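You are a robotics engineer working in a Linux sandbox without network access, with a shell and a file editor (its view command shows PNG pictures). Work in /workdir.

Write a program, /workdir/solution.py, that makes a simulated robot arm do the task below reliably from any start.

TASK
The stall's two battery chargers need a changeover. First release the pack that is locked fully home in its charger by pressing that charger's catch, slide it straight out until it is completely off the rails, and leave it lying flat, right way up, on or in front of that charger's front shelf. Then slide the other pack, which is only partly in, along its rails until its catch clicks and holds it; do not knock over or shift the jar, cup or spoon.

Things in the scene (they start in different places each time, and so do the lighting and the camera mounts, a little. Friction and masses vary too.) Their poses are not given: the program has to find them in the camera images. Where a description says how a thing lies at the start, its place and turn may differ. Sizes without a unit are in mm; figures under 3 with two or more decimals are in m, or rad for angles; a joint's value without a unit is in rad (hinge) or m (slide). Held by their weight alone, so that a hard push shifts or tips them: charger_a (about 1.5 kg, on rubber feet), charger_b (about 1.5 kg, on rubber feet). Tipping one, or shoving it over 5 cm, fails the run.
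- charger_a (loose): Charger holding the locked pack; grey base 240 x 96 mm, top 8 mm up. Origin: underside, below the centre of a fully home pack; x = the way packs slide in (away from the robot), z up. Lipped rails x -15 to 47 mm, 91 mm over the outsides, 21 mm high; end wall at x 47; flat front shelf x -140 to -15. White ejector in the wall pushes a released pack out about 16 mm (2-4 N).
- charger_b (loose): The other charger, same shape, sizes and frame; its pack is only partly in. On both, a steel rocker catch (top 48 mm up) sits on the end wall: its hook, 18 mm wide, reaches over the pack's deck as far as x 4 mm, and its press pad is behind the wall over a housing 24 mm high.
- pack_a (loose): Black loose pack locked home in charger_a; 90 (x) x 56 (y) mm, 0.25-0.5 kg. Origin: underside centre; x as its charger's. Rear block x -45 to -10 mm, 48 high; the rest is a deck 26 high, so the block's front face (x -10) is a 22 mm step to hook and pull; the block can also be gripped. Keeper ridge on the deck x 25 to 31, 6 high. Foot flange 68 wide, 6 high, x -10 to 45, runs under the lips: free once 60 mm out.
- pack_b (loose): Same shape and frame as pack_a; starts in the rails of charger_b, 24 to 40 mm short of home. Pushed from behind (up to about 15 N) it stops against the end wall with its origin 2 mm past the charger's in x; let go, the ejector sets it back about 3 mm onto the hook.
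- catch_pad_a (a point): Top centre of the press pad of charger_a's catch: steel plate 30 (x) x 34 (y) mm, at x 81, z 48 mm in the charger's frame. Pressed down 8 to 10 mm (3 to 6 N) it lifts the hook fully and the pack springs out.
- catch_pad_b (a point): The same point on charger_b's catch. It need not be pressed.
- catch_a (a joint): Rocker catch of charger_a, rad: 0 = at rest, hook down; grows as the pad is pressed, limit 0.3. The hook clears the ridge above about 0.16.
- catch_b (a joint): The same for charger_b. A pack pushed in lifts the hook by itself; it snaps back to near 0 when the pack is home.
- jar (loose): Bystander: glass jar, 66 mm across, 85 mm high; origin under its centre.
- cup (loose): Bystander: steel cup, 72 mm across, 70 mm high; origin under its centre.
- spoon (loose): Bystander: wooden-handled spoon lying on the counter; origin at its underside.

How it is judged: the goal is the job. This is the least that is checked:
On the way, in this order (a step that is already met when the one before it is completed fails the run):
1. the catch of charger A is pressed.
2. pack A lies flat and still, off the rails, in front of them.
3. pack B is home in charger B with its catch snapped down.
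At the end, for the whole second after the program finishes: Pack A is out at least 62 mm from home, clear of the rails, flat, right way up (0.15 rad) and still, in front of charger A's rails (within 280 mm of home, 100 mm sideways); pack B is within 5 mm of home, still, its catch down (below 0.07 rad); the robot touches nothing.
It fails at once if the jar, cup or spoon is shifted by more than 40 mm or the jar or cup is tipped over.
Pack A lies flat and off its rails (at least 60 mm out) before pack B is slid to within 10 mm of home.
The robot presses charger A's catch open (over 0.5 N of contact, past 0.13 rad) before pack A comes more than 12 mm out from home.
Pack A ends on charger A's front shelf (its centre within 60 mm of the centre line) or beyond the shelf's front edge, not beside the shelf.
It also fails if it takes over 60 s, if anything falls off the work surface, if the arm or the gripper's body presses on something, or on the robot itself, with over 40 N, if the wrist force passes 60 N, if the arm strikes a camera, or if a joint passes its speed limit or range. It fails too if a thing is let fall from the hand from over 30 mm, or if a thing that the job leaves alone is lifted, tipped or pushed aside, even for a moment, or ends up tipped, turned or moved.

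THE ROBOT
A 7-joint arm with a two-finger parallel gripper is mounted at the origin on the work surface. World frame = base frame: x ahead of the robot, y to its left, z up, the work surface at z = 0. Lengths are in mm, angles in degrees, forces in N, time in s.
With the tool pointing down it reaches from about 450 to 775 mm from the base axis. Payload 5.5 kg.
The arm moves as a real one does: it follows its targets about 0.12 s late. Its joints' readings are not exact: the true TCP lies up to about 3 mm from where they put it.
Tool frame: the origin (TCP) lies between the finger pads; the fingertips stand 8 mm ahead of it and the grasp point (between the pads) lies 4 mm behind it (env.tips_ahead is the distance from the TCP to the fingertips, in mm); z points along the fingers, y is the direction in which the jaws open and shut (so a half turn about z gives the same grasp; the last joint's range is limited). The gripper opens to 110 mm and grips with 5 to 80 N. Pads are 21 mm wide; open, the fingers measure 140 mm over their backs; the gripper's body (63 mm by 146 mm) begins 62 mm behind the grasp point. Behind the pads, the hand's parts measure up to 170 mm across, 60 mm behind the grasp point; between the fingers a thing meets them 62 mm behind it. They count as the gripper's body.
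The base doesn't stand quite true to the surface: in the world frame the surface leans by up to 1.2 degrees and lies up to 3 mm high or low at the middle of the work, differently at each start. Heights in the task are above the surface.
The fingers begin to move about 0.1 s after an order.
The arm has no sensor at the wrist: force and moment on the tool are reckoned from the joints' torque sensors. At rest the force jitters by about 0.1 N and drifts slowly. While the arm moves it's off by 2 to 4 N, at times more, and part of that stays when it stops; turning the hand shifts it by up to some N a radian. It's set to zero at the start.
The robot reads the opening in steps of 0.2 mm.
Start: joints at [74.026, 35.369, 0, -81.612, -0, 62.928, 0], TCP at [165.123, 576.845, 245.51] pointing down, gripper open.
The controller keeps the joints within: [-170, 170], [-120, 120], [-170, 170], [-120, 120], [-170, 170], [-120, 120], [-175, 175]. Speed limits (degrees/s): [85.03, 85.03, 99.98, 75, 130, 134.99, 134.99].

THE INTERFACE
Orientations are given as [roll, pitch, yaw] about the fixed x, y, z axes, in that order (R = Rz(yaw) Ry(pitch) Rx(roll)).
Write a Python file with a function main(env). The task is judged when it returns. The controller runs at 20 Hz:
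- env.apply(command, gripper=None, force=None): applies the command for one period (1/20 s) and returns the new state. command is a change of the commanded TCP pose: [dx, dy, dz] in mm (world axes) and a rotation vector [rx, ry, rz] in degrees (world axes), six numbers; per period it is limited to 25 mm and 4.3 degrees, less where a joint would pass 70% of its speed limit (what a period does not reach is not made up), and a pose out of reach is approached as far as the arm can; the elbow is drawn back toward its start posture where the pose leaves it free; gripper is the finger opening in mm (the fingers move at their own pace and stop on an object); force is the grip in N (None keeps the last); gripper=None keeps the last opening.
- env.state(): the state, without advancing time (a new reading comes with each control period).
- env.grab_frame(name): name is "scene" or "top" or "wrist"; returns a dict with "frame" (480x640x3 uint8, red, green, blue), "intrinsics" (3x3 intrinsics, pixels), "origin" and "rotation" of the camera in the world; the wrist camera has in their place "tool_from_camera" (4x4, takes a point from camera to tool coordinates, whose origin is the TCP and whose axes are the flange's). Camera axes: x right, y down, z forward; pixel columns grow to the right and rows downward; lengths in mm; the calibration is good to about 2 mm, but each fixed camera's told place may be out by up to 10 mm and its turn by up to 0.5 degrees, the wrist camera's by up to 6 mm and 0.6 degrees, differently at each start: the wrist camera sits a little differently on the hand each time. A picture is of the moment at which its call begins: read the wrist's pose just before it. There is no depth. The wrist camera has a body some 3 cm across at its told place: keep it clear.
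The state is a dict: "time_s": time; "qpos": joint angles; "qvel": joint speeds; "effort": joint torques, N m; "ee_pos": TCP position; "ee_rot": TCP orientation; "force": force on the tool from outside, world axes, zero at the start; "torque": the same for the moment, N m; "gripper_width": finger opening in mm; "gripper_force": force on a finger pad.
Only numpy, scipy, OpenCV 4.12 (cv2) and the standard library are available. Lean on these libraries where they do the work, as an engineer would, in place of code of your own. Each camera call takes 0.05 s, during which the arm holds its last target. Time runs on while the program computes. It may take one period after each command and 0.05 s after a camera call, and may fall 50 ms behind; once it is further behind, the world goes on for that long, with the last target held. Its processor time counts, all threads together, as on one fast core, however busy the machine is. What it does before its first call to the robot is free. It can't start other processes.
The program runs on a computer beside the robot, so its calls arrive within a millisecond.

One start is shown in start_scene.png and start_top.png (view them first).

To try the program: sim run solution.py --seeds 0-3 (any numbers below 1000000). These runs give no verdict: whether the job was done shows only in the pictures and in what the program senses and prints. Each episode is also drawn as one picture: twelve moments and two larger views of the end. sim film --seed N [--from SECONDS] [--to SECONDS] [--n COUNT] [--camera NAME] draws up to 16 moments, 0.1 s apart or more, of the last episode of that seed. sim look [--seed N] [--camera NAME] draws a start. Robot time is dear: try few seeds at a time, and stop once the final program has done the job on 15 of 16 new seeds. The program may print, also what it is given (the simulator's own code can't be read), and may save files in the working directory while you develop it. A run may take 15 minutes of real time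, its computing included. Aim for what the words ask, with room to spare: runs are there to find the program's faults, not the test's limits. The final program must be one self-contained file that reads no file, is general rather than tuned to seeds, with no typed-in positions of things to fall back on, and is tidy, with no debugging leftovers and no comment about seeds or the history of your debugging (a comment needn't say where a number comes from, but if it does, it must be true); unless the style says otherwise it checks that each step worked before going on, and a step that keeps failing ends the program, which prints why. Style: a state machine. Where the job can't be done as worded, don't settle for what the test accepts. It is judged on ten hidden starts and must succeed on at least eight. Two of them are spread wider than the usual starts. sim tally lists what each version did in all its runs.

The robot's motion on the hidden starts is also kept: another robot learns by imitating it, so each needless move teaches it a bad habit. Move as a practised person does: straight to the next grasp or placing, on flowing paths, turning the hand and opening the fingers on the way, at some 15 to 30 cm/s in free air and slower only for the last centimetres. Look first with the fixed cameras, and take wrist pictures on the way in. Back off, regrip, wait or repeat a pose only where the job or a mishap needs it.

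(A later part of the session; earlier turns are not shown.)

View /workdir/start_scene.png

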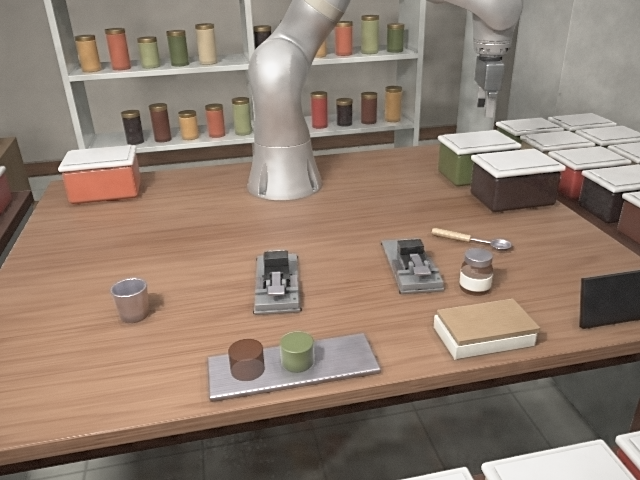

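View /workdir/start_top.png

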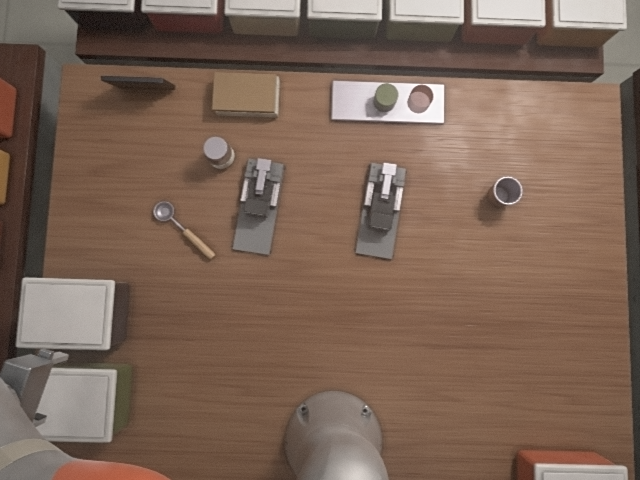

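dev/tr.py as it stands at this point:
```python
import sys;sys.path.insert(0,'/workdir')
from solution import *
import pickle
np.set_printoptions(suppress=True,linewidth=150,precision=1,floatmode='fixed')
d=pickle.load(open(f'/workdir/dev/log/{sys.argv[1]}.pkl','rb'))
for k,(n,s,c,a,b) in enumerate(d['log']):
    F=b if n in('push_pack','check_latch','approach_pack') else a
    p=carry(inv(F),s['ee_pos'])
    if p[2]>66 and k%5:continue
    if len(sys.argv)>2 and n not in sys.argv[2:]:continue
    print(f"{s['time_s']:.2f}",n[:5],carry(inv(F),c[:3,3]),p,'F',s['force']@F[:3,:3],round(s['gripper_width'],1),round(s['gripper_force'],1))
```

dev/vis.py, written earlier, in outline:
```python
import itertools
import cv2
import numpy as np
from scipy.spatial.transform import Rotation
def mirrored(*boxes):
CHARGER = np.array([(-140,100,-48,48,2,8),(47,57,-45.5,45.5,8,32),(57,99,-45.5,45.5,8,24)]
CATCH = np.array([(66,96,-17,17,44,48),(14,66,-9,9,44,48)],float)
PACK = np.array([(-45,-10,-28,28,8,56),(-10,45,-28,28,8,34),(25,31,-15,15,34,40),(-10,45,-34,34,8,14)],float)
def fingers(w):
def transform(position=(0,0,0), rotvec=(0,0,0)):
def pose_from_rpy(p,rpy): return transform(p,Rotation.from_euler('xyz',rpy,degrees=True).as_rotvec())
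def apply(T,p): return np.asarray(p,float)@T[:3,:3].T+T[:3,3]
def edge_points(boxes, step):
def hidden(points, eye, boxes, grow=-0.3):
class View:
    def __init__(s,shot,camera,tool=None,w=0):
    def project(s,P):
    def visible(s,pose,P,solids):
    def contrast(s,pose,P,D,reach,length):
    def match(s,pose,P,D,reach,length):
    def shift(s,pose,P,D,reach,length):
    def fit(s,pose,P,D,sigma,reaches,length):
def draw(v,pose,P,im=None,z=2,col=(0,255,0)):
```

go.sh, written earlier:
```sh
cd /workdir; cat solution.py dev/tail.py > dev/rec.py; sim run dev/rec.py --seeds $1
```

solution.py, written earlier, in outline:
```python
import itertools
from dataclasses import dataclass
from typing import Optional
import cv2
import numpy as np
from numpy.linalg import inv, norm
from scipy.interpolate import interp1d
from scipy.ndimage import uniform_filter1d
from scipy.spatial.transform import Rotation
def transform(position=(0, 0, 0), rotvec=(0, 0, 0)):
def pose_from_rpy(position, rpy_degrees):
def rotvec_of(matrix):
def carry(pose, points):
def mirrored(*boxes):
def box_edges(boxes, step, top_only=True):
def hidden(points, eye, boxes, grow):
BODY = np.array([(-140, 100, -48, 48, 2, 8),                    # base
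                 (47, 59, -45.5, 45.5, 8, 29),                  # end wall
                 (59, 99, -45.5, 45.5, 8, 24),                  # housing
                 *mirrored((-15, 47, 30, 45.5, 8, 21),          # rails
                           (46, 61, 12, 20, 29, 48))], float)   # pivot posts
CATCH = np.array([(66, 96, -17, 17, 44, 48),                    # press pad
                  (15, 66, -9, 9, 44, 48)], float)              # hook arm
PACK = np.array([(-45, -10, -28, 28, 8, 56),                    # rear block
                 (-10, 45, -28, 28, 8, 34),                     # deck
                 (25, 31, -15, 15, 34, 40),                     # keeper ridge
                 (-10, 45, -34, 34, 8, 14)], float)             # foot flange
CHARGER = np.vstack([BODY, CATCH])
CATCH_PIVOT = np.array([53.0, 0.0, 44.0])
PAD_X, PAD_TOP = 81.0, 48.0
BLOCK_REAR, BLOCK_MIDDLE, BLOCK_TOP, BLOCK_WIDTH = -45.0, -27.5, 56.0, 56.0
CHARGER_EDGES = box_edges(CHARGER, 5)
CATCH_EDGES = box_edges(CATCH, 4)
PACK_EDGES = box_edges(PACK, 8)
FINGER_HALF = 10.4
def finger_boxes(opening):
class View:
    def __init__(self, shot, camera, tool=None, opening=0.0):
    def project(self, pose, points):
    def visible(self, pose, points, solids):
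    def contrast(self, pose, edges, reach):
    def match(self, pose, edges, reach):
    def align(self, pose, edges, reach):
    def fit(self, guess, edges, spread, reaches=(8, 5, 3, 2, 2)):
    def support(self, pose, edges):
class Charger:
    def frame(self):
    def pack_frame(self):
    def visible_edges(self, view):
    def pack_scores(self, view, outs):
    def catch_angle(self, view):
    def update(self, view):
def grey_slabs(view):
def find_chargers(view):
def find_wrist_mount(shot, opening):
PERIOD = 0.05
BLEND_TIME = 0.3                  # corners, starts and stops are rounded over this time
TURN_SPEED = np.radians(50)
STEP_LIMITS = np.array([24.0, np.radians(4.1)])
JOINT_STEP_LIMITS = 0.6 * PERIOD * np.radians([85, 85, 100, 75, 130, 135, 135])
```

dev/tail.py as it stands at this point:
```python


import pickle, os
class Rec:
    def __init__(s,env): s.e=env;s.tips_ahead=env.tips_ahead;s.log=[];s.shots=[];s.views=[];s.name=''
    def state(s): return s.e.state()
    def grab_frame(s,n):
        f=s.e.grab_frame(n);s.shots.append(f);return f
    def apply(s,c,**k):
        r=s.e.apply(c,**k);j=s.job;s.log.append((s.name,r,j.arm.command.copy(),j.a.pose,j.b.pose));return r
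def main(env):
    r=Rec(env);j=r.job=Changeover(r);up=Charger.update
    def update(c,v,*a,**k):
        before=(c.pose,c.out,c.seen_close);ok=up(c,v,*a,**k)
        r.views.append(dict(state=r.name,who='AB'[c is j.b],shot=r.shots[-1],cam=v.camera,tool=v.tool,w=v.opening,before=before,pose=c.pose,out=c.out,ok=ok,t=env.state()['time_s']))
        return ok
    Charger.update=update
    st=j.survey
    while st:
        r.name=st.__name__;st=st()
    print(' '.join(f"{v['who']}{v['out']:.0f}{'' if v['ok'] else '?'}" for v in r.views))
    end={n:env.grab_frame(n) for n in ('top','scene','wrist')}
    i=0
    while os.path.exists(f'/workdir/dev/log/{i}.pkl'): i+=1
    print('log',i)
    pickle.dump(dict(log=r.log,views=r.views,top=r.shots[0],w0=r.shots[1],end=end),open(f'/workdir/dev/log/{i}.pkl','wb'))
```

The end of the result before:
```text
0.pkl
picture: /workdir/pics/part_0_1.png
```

```bash
cd /workdir; python3 - <<'E'
s=open('dev/tail.py').read()
i=s.index("    st=j.survey")
s=s[:i]+'''    i=0
    while os.path.exists(f'/workdir/dev/log/{i}.pkl'): i+=1
    print('log',i)
    def save(end=None):
        pickle.dump(dict(log=r.log,views=r.views,top=r.shots[0],w0=r.shots[1],end=end),open(f'/workdir/dev/log/{i}.pkl','wb'))
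    r.save=save
    st=j.survey;end=None
    try:
        while st:
            r.name=st.__name__;st=st()
        end={n:env.grab_frame(n) for n in ('top','scene','wrist')}
    finally:
        print(' '.join(f"{v['who']}{v['out']:.0f}{'' if v['ok'] else '?'}" for v in r.views))
        save(end)
'''
s=s.replace("j.b.pose));return r","j.b.pose))\n        if norm(r['force'])>42: s.save()\n        return r")
open('dev/tail.py','w').write(s)
E
bash dev/go.sh 1; ls dev/log; python3 dev/tr.py 1
```

```text
seed 1: stopped at 13.05 s: the force at the wrist passed 60 N (13.05 s, 0.11 s of it while the program computed)
  peaks (forces smoothed over 0.04 s; joint_speed as a share of its limit): {'wrist_N': 83.53, 'joint_speed': 0.47}
  printed:
    log 1
    Trying again: pack A jams in its rails.
    A1 A5 A1 A16 A15 A75 A75 A81 B27 B27 B28
seed 1 drawn, picture: /workdir/pics/film_17_1.png
1 run
0.pkl
1.pkl
0.26 press [-40.4 770.3 245.4] [-40.5 771.2 245.5] F [-0.1  0.7 -0.0] 110.6 0.0
0.51 press [-35.8 733.5 240.8] [-38.4 754.1 243.3] F [-0.4  3.0  1.1] 44.5 0.0
0.76 press [-27.8 669.5 232.9] [-30.9 696.7 236.3] F [-0.2  1.6 -1.4] 0.5 0.0
1.01 press [-19.9 605.5 225.0] [-22.9 632.7 228.4] F [-1.5  0.1 -0.0] 0.5 0.0
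1.26 press [-11.9 541.5 217.1] [-14.9 568.7 220.5] F [-0.1  1.0  0.0] 0.5 0.0
1.51 press [ -4.0 477.5 209.1] [ -7.0 504.7 212.5] F [-1.1  0.8  0.0] 0.5 0.0
1.76 press [  4.0 413.5 201.2] [  1.0 440.7 204.6] F [-2.2  0.4  0.0] 0.5 0.0
2.01 press [ 11.9 349.5 193.3] [  9.0 376.7 196.7] F [-1.8  1.0 -0.1] 0.5 0.0
2.26 press [ 19.9 285.5 185.4] [ 19.9 313.3 189.7] F [-0.8  2.1 -0.3] 0.5 0.0
2.51 press [ 27.9 221.5 177.4] [ 27.7 249.3 181.6] F [-3.4  2.3 -0.7] 0.5 0.0
2.76 press [ 35.8 157.5 169.5] [ 35.6 185.4 173.7] F [-2.7  0.8  0.0] 0.5 0.0
3.01 press [ 43.8  93.5 161.6] [ 43.6 121.4 165.8] F [-3.7  2.2  1.0] 0.5 0.0
3.31 press [ 53.1  23.2 150.6] [ 51.5  55.2 155.8] F [-4.2  1.1  0.2] 0.5 0.0
3.61 press [ 72.2   0.2 116.6] [ 67.4   2.8 132.1] F [-3.6  0.3  0.1] 0.5 0.0
3.91 press [89.2  0.0 78.7] [87.6  0.5 91.4] F [-3.5  1.4  0.9] 0.5 0.0
4.16 press [90.4  0.0 61.0] [93.1  0.5 68.5] F [-3.7  1.6 -0.2] 0.5 0.0
4.21 press [90.4  0.0 58.6] [93.1  0.5 65.3] F [-3.8  0.7 -1.1] 0.5 0.0
4.26 press [90.4  0.0 56.6] [93.2  0.5 62.4] F [-3.9  0.9  0.2] 0.5 0.0
4.31 press [90.4  0.0 55.0] [93.2  0.5 60.0] F [-3.8  1.8 -0.3] 0.5 0.0
4.36 press [90.4  0.0 53.9] [93.2  0.5 57.9] F [-4.7  2.6 -1.2] 0.5 0.0
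4.41 press [90.4  0.0 52.9] [93.2  0.5 56.3] F [-3.7  2.2  2.0] 0.5 1.6
4.46 press [90.4  0.0 51.9] [93.4  0.5 55.1] F [-2.6  1.7  3.5] 0.5 1.8
4.51 press [90.4  0.0 50.9] [93.5  0.5 54.0] F [-1.6  1.3  3.2] 0.5 2.0
4.56 press [90.4  0.0 49.9] [93.5  0.4 53.0] F [-0.9  2.3  3.4] 0.5 2.3
4.61 press [90.4  0.0 48.9] [93.6  0.4 52.0] F [-0.9  2.2  4.6] 0.5 2.4
4.66 press [90.4  0.0 48.0] [93.7  0.4 51.0] F [-0.6  2.0  4.4] 0.5 2.5
4.71 press [90.4  0.0 47.3] [93.7  0.4 50.1] F [-0.0  2.3  4.0] 0.5 2.6
4.76 press [90.4  0.0 46.7] [93.7  0.4 49.2] F [0.0 2.5 5.1] 0.5 2.7
4.81 press [90.4  0.0 46.3] [93.7  0.4 48.5] F [0.3 2.7 5.3] 0.5 2.8
4.86 press [90.4  0.0 46.1] [93.7  0.4 47.9] F [0.2 2.1 5.9] 0.5 2.9
4.91 press [90.4  0.0 46.0] [93.7  0.4 47.5] F [-0.4  2.1  6.0] 0.5 2.9
4.96 grip_ [90.4  0.0 46.6] [93.7  0.4 47.3] F [-0.8  2.2  9.5] 0.5 4.7
5.01 grip_ [90.4  0.0 48.5] [93.6  0.5 47.4] F [-0.4  2.1  6.1] 0.5 3.3
5.06 grip_ [90.4  0.0 51.8] [93.6  0.5 48.2] F [0.6 2.2 4.2] 0.5 2.8
5.11 grip_ [90.4  0.0 56.3] [93.7  0.5 50.1] F [1.2 2.3 3.9] 0.5 2.5
5.16 grip_ [89.5  0.0 61.4] [93.6  0.5 53.2] F [-0.6  2.3  3.2] 0.5 1.7
5.21 grip_ [87.2  0.0 66.5] [93.0  0.5 57.2] F [-2.3  1.8 -0.6] 0.5 0.0
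5.26 grip_ [83.7  0.0 71.1] [91.6  0.5 61.8] F [-2.8  2.2 -0.6] 0.5 0.0
5.41 grip_ [65.0  0.0 77.6] [81.4  0.4 74.1] F [-2.7  0.6  1.8] 9.7 0.0
5.66 grip_ [25.2  0.0 80.0] [45.0  0.4 79.7] F [-3.2  2.0  0.4] 76.5 0.0
5.96 grip_ [-22.3   0.1  82.3] [-2.6  0.8 82.1] F [-3.0  1.7  0.2] 77.9 0.0
6.26 grip_ [-40.2   0.0  62.1] [-34.3   0.5  73.0] F [-4.2  2.5  1.5] 77.9 0.0
6.36 grip_ [-41.4   0.0  52.0] [-36.9   0.4  63.4] F [-3.7  1.6  0.7] 77.9 0.0
6.41 grip_ [-41.8   0.0  48.2] [-37.7   0.5  58.4] F [-3.5  1.6  1.0] 77.9 0.0
6.46 grip_ [-42.1   0.0  45.3] [-38.4   0.5  53.9] F [-2.8  1.4 -0.2] 77.9 0.0
6.51 grip_ [-42.4   0.0  43.3] [-38.8   0.5  50.1] F [-1.9  0.2  0.2] 77.9 0.0
6.56 grip_ [-42.5   0.0  42.2] [-39.2   0.5  47.1] F [-1.4  1.9 -0.4] 77.9 0.0
6.61 grip_ [-42.5   0.0  42.0] [-39.5   0.5  45.0] F [-2.0  1.3 -0.2] 77.9 0.0
6.66 grip_ [-42.5   0.0  42.0] [-39.6   0.5  43.8] F [-2.1  1.8  0.7] 77.9 0.0
6.71 grip_ [-42.5   0.0  42.0] [-39.7   0.5  43.2] F [-2.6  2.0  1.4] 77.9 0.0
6.76 grip_ [-42.5   0.0  42.0] [-39.7   0.5  42.9] F [-2.5  1.6  1.4] 69.0 0.0
6.81 grip_ [-42.5   0.0  42.0] [-39.7   0.5  42.9] F [-2.3  3.0  3.7] 55.9 20.0
6.86 withd [-42.9   0.0  42.0] [-39.7   0.5  42.8] F [-2.2  2.3  4.8] 55.9 20.0
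6.91 withd [-44.1   0.0  42.0] [-39.8   0.5  42.8] F [-0.2  2.3  4.5] 55.9 20.0
6.96 withd [-46.1   0.0  42.0] [-40.2   0.5  42.9] F [1.3 1.9 4.6] 55.9 20.0
7.01 withd [-49.0   0.0  42.0] [-41.4   0.5  42.8] F [1.4 1.1 4.5] 55.9 20.0
7.06 withd [-52.7   0.0  42.0] [-43.4   0.4  42.9] F [1.6 0.3 4.5] 55.9 20.0
7.11 withd [-57.2   0.0  42.0] [-46.1   0.4  42.9] F [0.5 1.3 6.1] 55.9 20.0
7.16 withd [-62.2   0.0  42.0] [-49.7   0.3  42.9] F [0.5 1.4 7.2] 55.9 20.0
7.21 withd [-67.2   0.0  42.0] [-53.9   0.3  42.9] F [ 0.5  0.7 10.5] 55.9 20.0
7.26 withd [-72.2   0.0  42.0] [-58.5   0.3  43.0] F [ 1.5  1.2 11.7] 55.9 20.0
7.31 withd [-77.2   0.0  42.0] [-63.3   0.2  43.0] F [ 1.7  1.7 14.8] 55.9 20.0
7.36 withd [-82.2   0.0  42.0] [-68.2   0.2  43.1] F [ 2.2  0.4 16.6] 55.9 20.0
7.41 withd [-87.2   0.0  42.0] [-73.1   0.2  43.1] F [ 3.1  1.2 18.9] 55.9 20.0
7.46 withd [-92.1   0.0  42.0] [-78.1   0.1  43.1] F [ 3.2  1.7 19.9] 55.9 20.0
7.51 withd [-96.4   0.0  42.0] [-82.9   0.0  43.2] F [ 4.2  1.4 23.3] 55.9 20.0
7.56 withd [-99.9   0.0  42.0] [-87.6   0.0  43.2] F [ 4.9  0.7 25.0] 55.9 20.0
7.61 withd [-102.5    0.0   42.0] [-91.7  -0.0  43.2] F [ 5.6  1.7 25.7] 55.9 20.0
7.66 withd [-104.3    0.0   42.0] [-95.2  -0.0  43.2] F [ 6.0  0.2 27.3] 55.9 20.0
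7.71 withd [-104.3    0.0   42.0] [-97.8  -0.0  43.3] F [ 6.5  1.0 29.0] 55.9 20.0
7.76 withd [-104.3    0.0   42.0] [-99.4  -0.0  43.3] F [ 7.0  0.5 30.0] 55.9 20.0
7.81 withd [-104.3    0.0   42.0] [-100.7    0.3   43.0] F [-2.8  1.3  0.7] 65.1 0.0
7.86 grip_ [-104.3    0.0   42.6] [-101.2    0.4   42.9] F [-2.3  0.8  0.7] 73.6 0.0
7.91 grip_ [-104.3    0.0   44.5] [-101.5    0.5   43.1] F [-2.2  0.7  0.1] 76.5 0.0
7.96 grip_ [-104.3    0.0   47.8] [-101.5    0.5   44.0] F [-2.0 -0.1 -0.0] 77.4 0.0
8.01 grip_ [-104.3    0.0   52.4] [-101.6    0.6   45.9] F [-1.8  0.5 -0.6] 77.9 0.0
8.06 grip_ [-104.0    0.0   58.0] [-101.6    0.6   49.1] F [-3.2  1.9 -0.4] 77.9 0.0
8.11 grip_ [-102.5    0.0   63.8] [-101.4    0.6   53.4] F [-3.3  1.0 -0.2] 77.9 0.0
8.16 grip_ [-99.6   0.0  69.3] [-100.7    0.5   58.5] F [-2.8  1.8 -0.2] 77.9 0.0
8.21 grip_ [-95.4   0.0  73.5] [-99.1   0.5  63.9] F [-4.1  2.0  0.2] 77.9 0.0
8.26 grip_ [-89.9   0.0  76.6] [-96.2   0.4  68.8] F [-5.9  1.2  0.8] 77.9 0.0
8.56 grip_ [-61.7   0.5  79.4] [-66.1   1.0  81.5] F [-3.5  1.4  1.9] 77.9 0.0
8.86 grip_ [-78.1   0.1  54.8] [-65.9   0.5  66.5] F [-2.5  1.5  2.7] 77.9 0.0
8.91 grip_ [-82.6   0.1  50.4] [-70.2   0.5  61.4] F [-3.5  0.7  0.6] 77.9 0.0
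8.96 grip_ [-87.0   0.1  47.0] [-74.7   0.5  56.5] F [-3.5  2.3 -1.0] 77.9 0.0
9.01 grip_ [-91.3   0.0  44.4] [-79.2   0.5  52.3] F [-1.7  0.8 -0.9] 77.9 0.0
9.06 grip_ [-95.5   0.0  42.8] [-83.6   0.5  48.8] F [-1.9  1.3  0.3] 77.9 0.0
9.11 grip_ [-98.3   0.0  42.0] [-87.9   0.5  46.2] F [-4.3  0.1  0.2] 77.9 0.0
9.16 grip_ [-100.0    0.0   42.0] [-91.7   0.5  44.4] F [-3.5 -0.1  1.0] 77.9 0.0
9.21 grip_ [-100.0    0.0   42.0] [-94.5   0.5  43.5] F [-3.8  1.3  1.3] 77.9 0.0
9.26 grip_ [-100.0    0.0   42.0] [-96.1   0.5  43.1] F [-3.4  2.0  0.9] 77.9 0.0
9.31 grip_ [-100.0    0.0   42.0] [-96.7   0.5  42.9] F [-2.7  2.5  0.5] 69.0 0.0
9.36 grip_ [-100.0    0.0   42.0] [-97.0   0.5  42.8] F [-2.6  3.1  3.0] 55.9 20.0
9.41 withd [-100.4    0.0   42.0] [-97.0   0.5  42.8] F [-0.8  2.9  3.4] 55.9 20.0
9.46 withd [-101.3    0.0   42.0] [-97.2   0.5  42.8] F [-0.4  2.1  3.2] 55.9 20.0
9.51 withd [-102.2    0.0   42.0] [-97.6   0.5  42.8] F [-0.4  2.0  4.0] 55.9 20.0
9.56 withd [-103.1    0.0   42.0] [-98.3   0.4  42.8] F [-0.3  2.0  4.3] 55.9 20.0
9.61 withd [-104.0    0.0   42.0] [-99.2   0.5  42.8] F [-0.6  2.3  4.6] 55.9 20.0
9.66 withd [-104.9    0.0   42.0] [-100.0    0.4   42.8] F [-0.5  1.8  4.5] 55.9 20.0
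9.71 withd [-105.5    0.0   42.0] [-100.9    0.4   42.8] F [-0.1  2.3  4.6] 55.9 20.0
9.76 withd [-105.5    0.0   42.0] [-101.7    0.4   42.9] F [-1.0  2.0  5.0] 55.9 20.0
9.81 withd [-105.5    0.0   42.0] [-102.1    0.4   42.9] F [-1.7  1.9  5.7] 55.9 20.0
9.86 withd [-105.5    0.0   42.0] [-102.3    0.4   42.9] F [-1.7  2.0  5.0] 55.9 20.0
9.91 withd [-105.5    0.0   42.0] [-102.4    0.4   42.9] F [-1.8  2.1  5.1] 55.9 20.0
9.96 withd [-105.5    0.0   42.0] [-102.5    0.4   42.9] F [-1.7  2.0  5.1] 55.9 20.0
10.01 withd [-105.5    0.0   42.0] [-102.5    0.4   42.9] F [-1.7  2.2  5.1] 55.9 20.0
10.06 withd [-105.5    0.0   42.0] [-102.5    0.4   42.9] F [-2.5  1.5  5.6] 55.9 20.0
10.11 withd [-105.5    0.0   42.0] [-102.5    0.4   42.9] F [-2.6  1.6  6.0] 55.9 20.0
10.16 withd [-105.5    0.0   42.0] [-102.5    0.4   42.9] F [-2.4  1.3  5.5] 55.9 20.0
10.21 withd [-105.5    0.0   42.0] [-102.6    0.5   42.8] F [-3.3  1.9  0.8] 65.1 0.0
10.26 push_ [ -88.0 -427.7   44.4] [ -85.5 -426.2   44.6] F [-3.7  0.6  0.4] 73.6 0.0
10.31 push_ [ -88.0 -427.7   46.3] [ -85.6 -426.2   44.8] F [-3.7  0.6 -0.1] 76.5 0.0
10.36 push_ [ -88.0 -427.7   49.5] [ -85.6 -426.2   45.7] F [-3.4  0.3 -0.6] 77.4 0.0
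10.41 push_ [ -88.0 -427.7   54.1] [ -85.6 -426.2   47.7] F [-3.3 -0.2 -0.5] 77.9 0.0
10.46 push_ [ -88.0 -427.7   60.1] [ -85.6 -426.2   50.8] F [-2.5  0.8 -0.6] 77.9 0.0
10.51 push_ [ -88.0 -427.7   67.3] [ -85.6 -426.2   55.3] F [-2.5  1.2 -1.0] 77.9 0.0
10.56 push_ [ -88.0 -427.7   75.3] [ -85.6 -426.2   61.0] F [-3.4  0.3 -1.6] 77.9 0.0
10.61 push_ [ -88.0 -427.7   83.3] [ -85.6 -426.2   67.9] F [-1.6 -0.4 -2.1] 77.9 0.0
10.91 push_ [ -88.2 -406.8  118.3] [ -85.4 -419.2  110.7] F [-3.5 -3.0  0.0] 77.9 0.0
11.16 push_ [ -88.8 -344.6  120.0] [ -85.7 -370.4  120.5] F [-3.3 -0.8  1.8] 13.3 0.0
11.41 push_ [ -89.5 -279.6  120.0] [ -80.7 -306.4  121.3] F [-4.4 -0.7  0.9] 0.5 0.0
11.66 push_ [ -90.2 -214.7  120.0] [ -74.4 -241.5  121.9] F [-4.2 -1.2  0.3] 0.5 0.0
11.91 push_ [ -90.9 -149.7  120.0] [ -74.4 -176.5  121.9] F [-4.3  0.2 -0.4] 0.5 0.0
12.16 push_ [-91.5 -84.8 120.0] [ -75.0 -111.6  121.9] F [-3.9 -0.3 -0.6] 0.5 0.0
12.46 push_ [-93.5 -14.8 116.1] [-76.6 -36.3 120.7] F [-5.4  0.9  2.2] 0.5 0.0
12.76 push_ [-94.3   0.0  84.4] [-78.2   0.2  99.9] F [-7.5  1.2  1.4] 0.5 0.0
```

```bash
cd /workdir/dev; cat > data.py <<'E'
import sys;sys.path.insert(0,'/workdir')
from solution import *
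import solution as S
from vis import show
import pickle,time,glob
np.set_printoptions(suppress=True,linewidth=170,precision=2)
def load(logs):
    V=[]
    for w,outs in ((0,(1,40)),(1,(28,1))):
        r=pickle.load(open(f'w{w}.pkl','rb'));top=r[0]['top'];r=r[1:]
        C=sorted(find_chargers(View(top,pose_from_rpy(top['origin'],top['rotation']))),key=lambda c:-c.pose[1,3]);M=find_wrist_mount(r[0][1],110)
        for c,idx,o in zip(C,((6,7,8,9,12,13,14),(17,18,19,20,21,22)),outs):
            for i in idx:
                s,f=r[i];tool=pose_from_rpy(s['ee_pos'],s['ee_rot']);v=View(f,tool@M,tool,s['gripper_width']);c.update(v);V.append((f'w{w}.{i}',v,c.pose,o))
    for l in logs:
        for k,x in enumerate(pickle.load(open(f'log/{l}.pkl','rb'))['views']):
            V.append((f'{l}.{k}{x["who"]}',View(x['shot'],x['cam'],x['tool'],x['w']),x['pose'],x['out']))
    return V
E
cat > t6.py <<'E'
from data import *
V=load([0,1])
names='wallx1 wally wallz housx housy railin postx0 postx1 posty0 posty1 postz armx armz padinset baseinset'.split()
p=np.array([59,45.5,29,99,45.5,30,46,61,12,20,48,15,48,0,0.])
def mk(p):
    i,j=p[13:15]
    return np.array([(-140+j,100-j,-48+j,48-j,2,8),(47,p[0],-p[1],p[1],8,p[2]),(p[0],p[3],-p[4],p[4],8,24),*mirrored((-15,47,p[5],45.5,8,21),(p[6],p[7],p[8],p[9],p[2],p[10])),(66+i,96-i,-17+i,17-i,44,48),(p[11],66,-9,9,44,p[12])])
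def f(p,verbose=False):
    B=mk(p);E=box_edges(B,5);q=[]
    for n,v,T,o in V[::1 if verbose else 2]:
        e=E[v.visible(T,E[:,0],np.vstack([B,PACK-o*np.array([1,1,0,0,0,0])]))]
        if len(e)<90:
            if verbose:print(n,len(e))
            continue
        T,qq=v.fit(T,e,(4,4,4,.03,.03,.03),(4,3,2,2));_,_,r,t=v.match(T,e,2);q.append(np.mean((t>.2)*np.exp(-r**2/1.)))
        if verbose:print(n,len(e),show(T),round(qq,2))
    return np.mean(q)
b=f(p);print(b)
for st in (1,1,.5,.5):
    for k in range(len(p)):
        for s in (-st,st):
            q=p.copy();q[k]+=s*(.4 if k>12 else 1);c=f(q)
            if c>b+.001:p,b=q,c;break
    print(dict(zip(names,p.round(2).tolist())),b)
f(p,True)
I=[]
for n,v,T,o in V:
    if n in('0.3A','0.5A','0.12B','1.1A','1.5A','1.7A'):
        im=v.frame[...,::-1].copy();P=PACK_EDGES[:,0]-(o,0,0);P=P[v.visible(T,P,np.vstack([CHARGER,PACK-o*np.array([1,1,0,0,0,0])]))]
        for u in v.project(T,P):cv2.circle(im,tuple(np.rint(u).astype(int).tolist()),1,(0,255,0),-1)
        I.append(im)
cv2.imwrite('z.png',np.vstack([np.hstack(I[:3]),np.hstack(I[3:])]))
E
OPENBLAS_NUM_THREADS=1 python3 t6.py
```

View /workdir/dev/z.png

```text
0.666700424445372
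{'wallx1': 59.0, 'wally': 45.5, 'wallz': 30.0, 'housx': 99.0, 'housy': 45.5, 'railin': 30.0, 'postx0': 46.0, 'postx1': 62.0, 'posty0': 12.0, 'posty1': 21.0, 'postz': 48.0, 'armx': 15.0, 'armz': 48.0, 'padinset': 0.4, 'baseinset': 0.4} 0.7014064045968826
{'wallx1': 59.0, 'wally': 45.5, 'wallz': 29.0, 'housx': 99.0, 'housy': 45.5, 'railin': 30.0, 'postx0': 46.0, 'postx1': 62.0, 'posty0': 12.0, 'posty1': 21.0, 'postz': 48.0, 'armx': 16.0, 'armz': 48.0, 'padinset': 0.4, 'baseinset': 0.8} 0.7055895662839954
{'wallx1': 58.5, 'wally': 45.5, 'wallz': 29.0, 'housx': 99.0, 'housy': 45.0, 'railin': 30.0, 'postx0': 45.5, 'postx1': 61.5, 'posty0': 12.0, 'posty1': 21.0, 'postz': 48.0, 'armx': 15.5, 'armz': 47.5, 'padinset': 0.6, 'baseinset': 0.6} 0.7283351980919786
{'wallx1': 58.5, 'wally': 45.5, 'wallz': 29.0, 'housx': 99.0, 'housy': 45.0, 'railin': 30.0, 'postx0': 45.5, 'postx1': 61.5, 'posty0': 12.0, 'posty1': 21.0, 'postz': 47.5, 'armx': 15.5, 'armz': 47.5, 'padinset': 0.6, 'baseinset': 0.6} 0.7299660154798113
w0.6 243 [576.91 237.45   7.     1.14   0.14 -19.9 ] 0.89
w0.7 253 [576.86 237.64   6.54   0.75   0.24 -20.01] 0.84
w0.8 253 [576.92 237.62   6.5    0.67   0.25 -20.04] 0.83
w0.9 218 [577.86 237.13   7.29   0.96  -0.15 -19.82] 0.82
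w0.12 220 [577.42 236.7    7.04   1.25  -0.09 -19.79] 0.77
w0.13 194 [577.31 236.23   6.98   1.31  -0.46 -19.85] 0.82
w0.14 195 [577.45 235.96   6.63   1.25  -0.69 -19.75] 0.83
w0.17 219 [ 555.94 -108.9     3.06    0.81   -0.18    8.64] 0.69
w0.18 247 [ 556.71 -109.18    3.8     0.88   -0.35    8.59] 0.8
w0.19 247 [ 556.63 -109.27    3.52    0.9    -0.29    8.56] 0.78
w0.20 201 [ 556.66 -109.9     3.84    0.68   -0.36    8.55] 0.85
w0.21 89
w0.22 84
w1.6 261 [467.2  231.78   1.7    0.33   0.68  -3.99] 0.89
w1.7 258 [466.95 231.66   0.91   0.08   0.95  -4.06] 0.85
w1.8 258 [467.27 231.76   1.35   0.2    0.84  -3.98] 0.83
w1.9 240 [467.45 231.72   1.2    0.18   0.56  -3.98] 0.79
w1.12 237 [467.72 231.48   1.54   0.35   0.4   -3.91] 0.78
w1.13 200 [467.84 230.91   1.34   0.15  -0.22  -3.9 ] 0.9
w1.14 208 [467.28 231.05   1.77   0.06   0.89  -4.26] 0.77
w1.17 201 [ 449.4  -160.01    1.82   -0.48    0.7    17.33] 0.74
w1.18 237 [ 450.2  -159.68    2.77    0.23    0.71   17.54] 0.91
w1.19 220 [ 450.2  -159.75    2.98    0.27    0.69   17.56] 0.94
w1.20 176 [ 449.89 -160.32    2.66    0.1     0.67   17.48] 0.9
w1.21 91 [ 450.42 -160.85    2.59    0.12    0.93   17.42] 0.97
w1.22 83
0.0A 214 [576.28 236.77   6.45   1.06   0.22 -19.95] 0.76
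0.1A 244 [577.2  237.05   7.22   1.18  -0.07 -19.75] 0.88
0.2A 197 [576.9  236.86   6.73   0.69   0.43 -19.89] 0.7
0.3A 214 [576.17 236.64   5.91   0.85   0.09 -19.98] 0.71
0.4A 219 [576.85 236.13   6.07   1.02  -0.22 -19.93] 0.72
0.5A 89
0.6A 93 [576.2  235.79   5.61   0.99   0.27 -20.04] 0.94
0.7A 92 [576.33 235.75   5.77   0.78   0.11 -20.04] 0.95
0.8A 89
0.9B 102 [ 555.91 -110.65    2.24    0.54   -0.28    8.39] 0.75
0.10B 103 [ 556.79 -110.52    3.44    0.87   -0.28    8.44] 0.92
0.11B 84
0.12B 153 [ 556.87 -110.58    2.72    0.12    0.06    8.22] 0.88
1.0A 218 [ 449.79 -159.44    2.53   -0.36    0.22   18.25] 0.64
1.1A 218 [ 450.39 -158.73    3.16    0.34    0.19   17.97] 0.79
1.2A 191 [ 450.16 -159.07    2.68    0.12    0.73   17.68] 0.75
1.3A 231 [ 450.46 -159.3     2.9     0.26    0.85   17.62] 0.68
1.4A 219 [ 449.96 -159.7     2.58    0.18    0.96   17.52] 0.82
1.5A 80
1.6A 122 [ 450.39 -160.21    2.68   -0.17    0.78   17.41] 1.0
1.7A 74
1.8B 131 [467.84 230.44   1.78   0.06   0.57  -4.08] 0.97
1.9B 118 [467.19 230.55   1.25   0.02   0.62  -4.25] 0.94
1.10B 120 [467.44 230.4    0.78  -0.27   0.01  -4.17] 0.9
```

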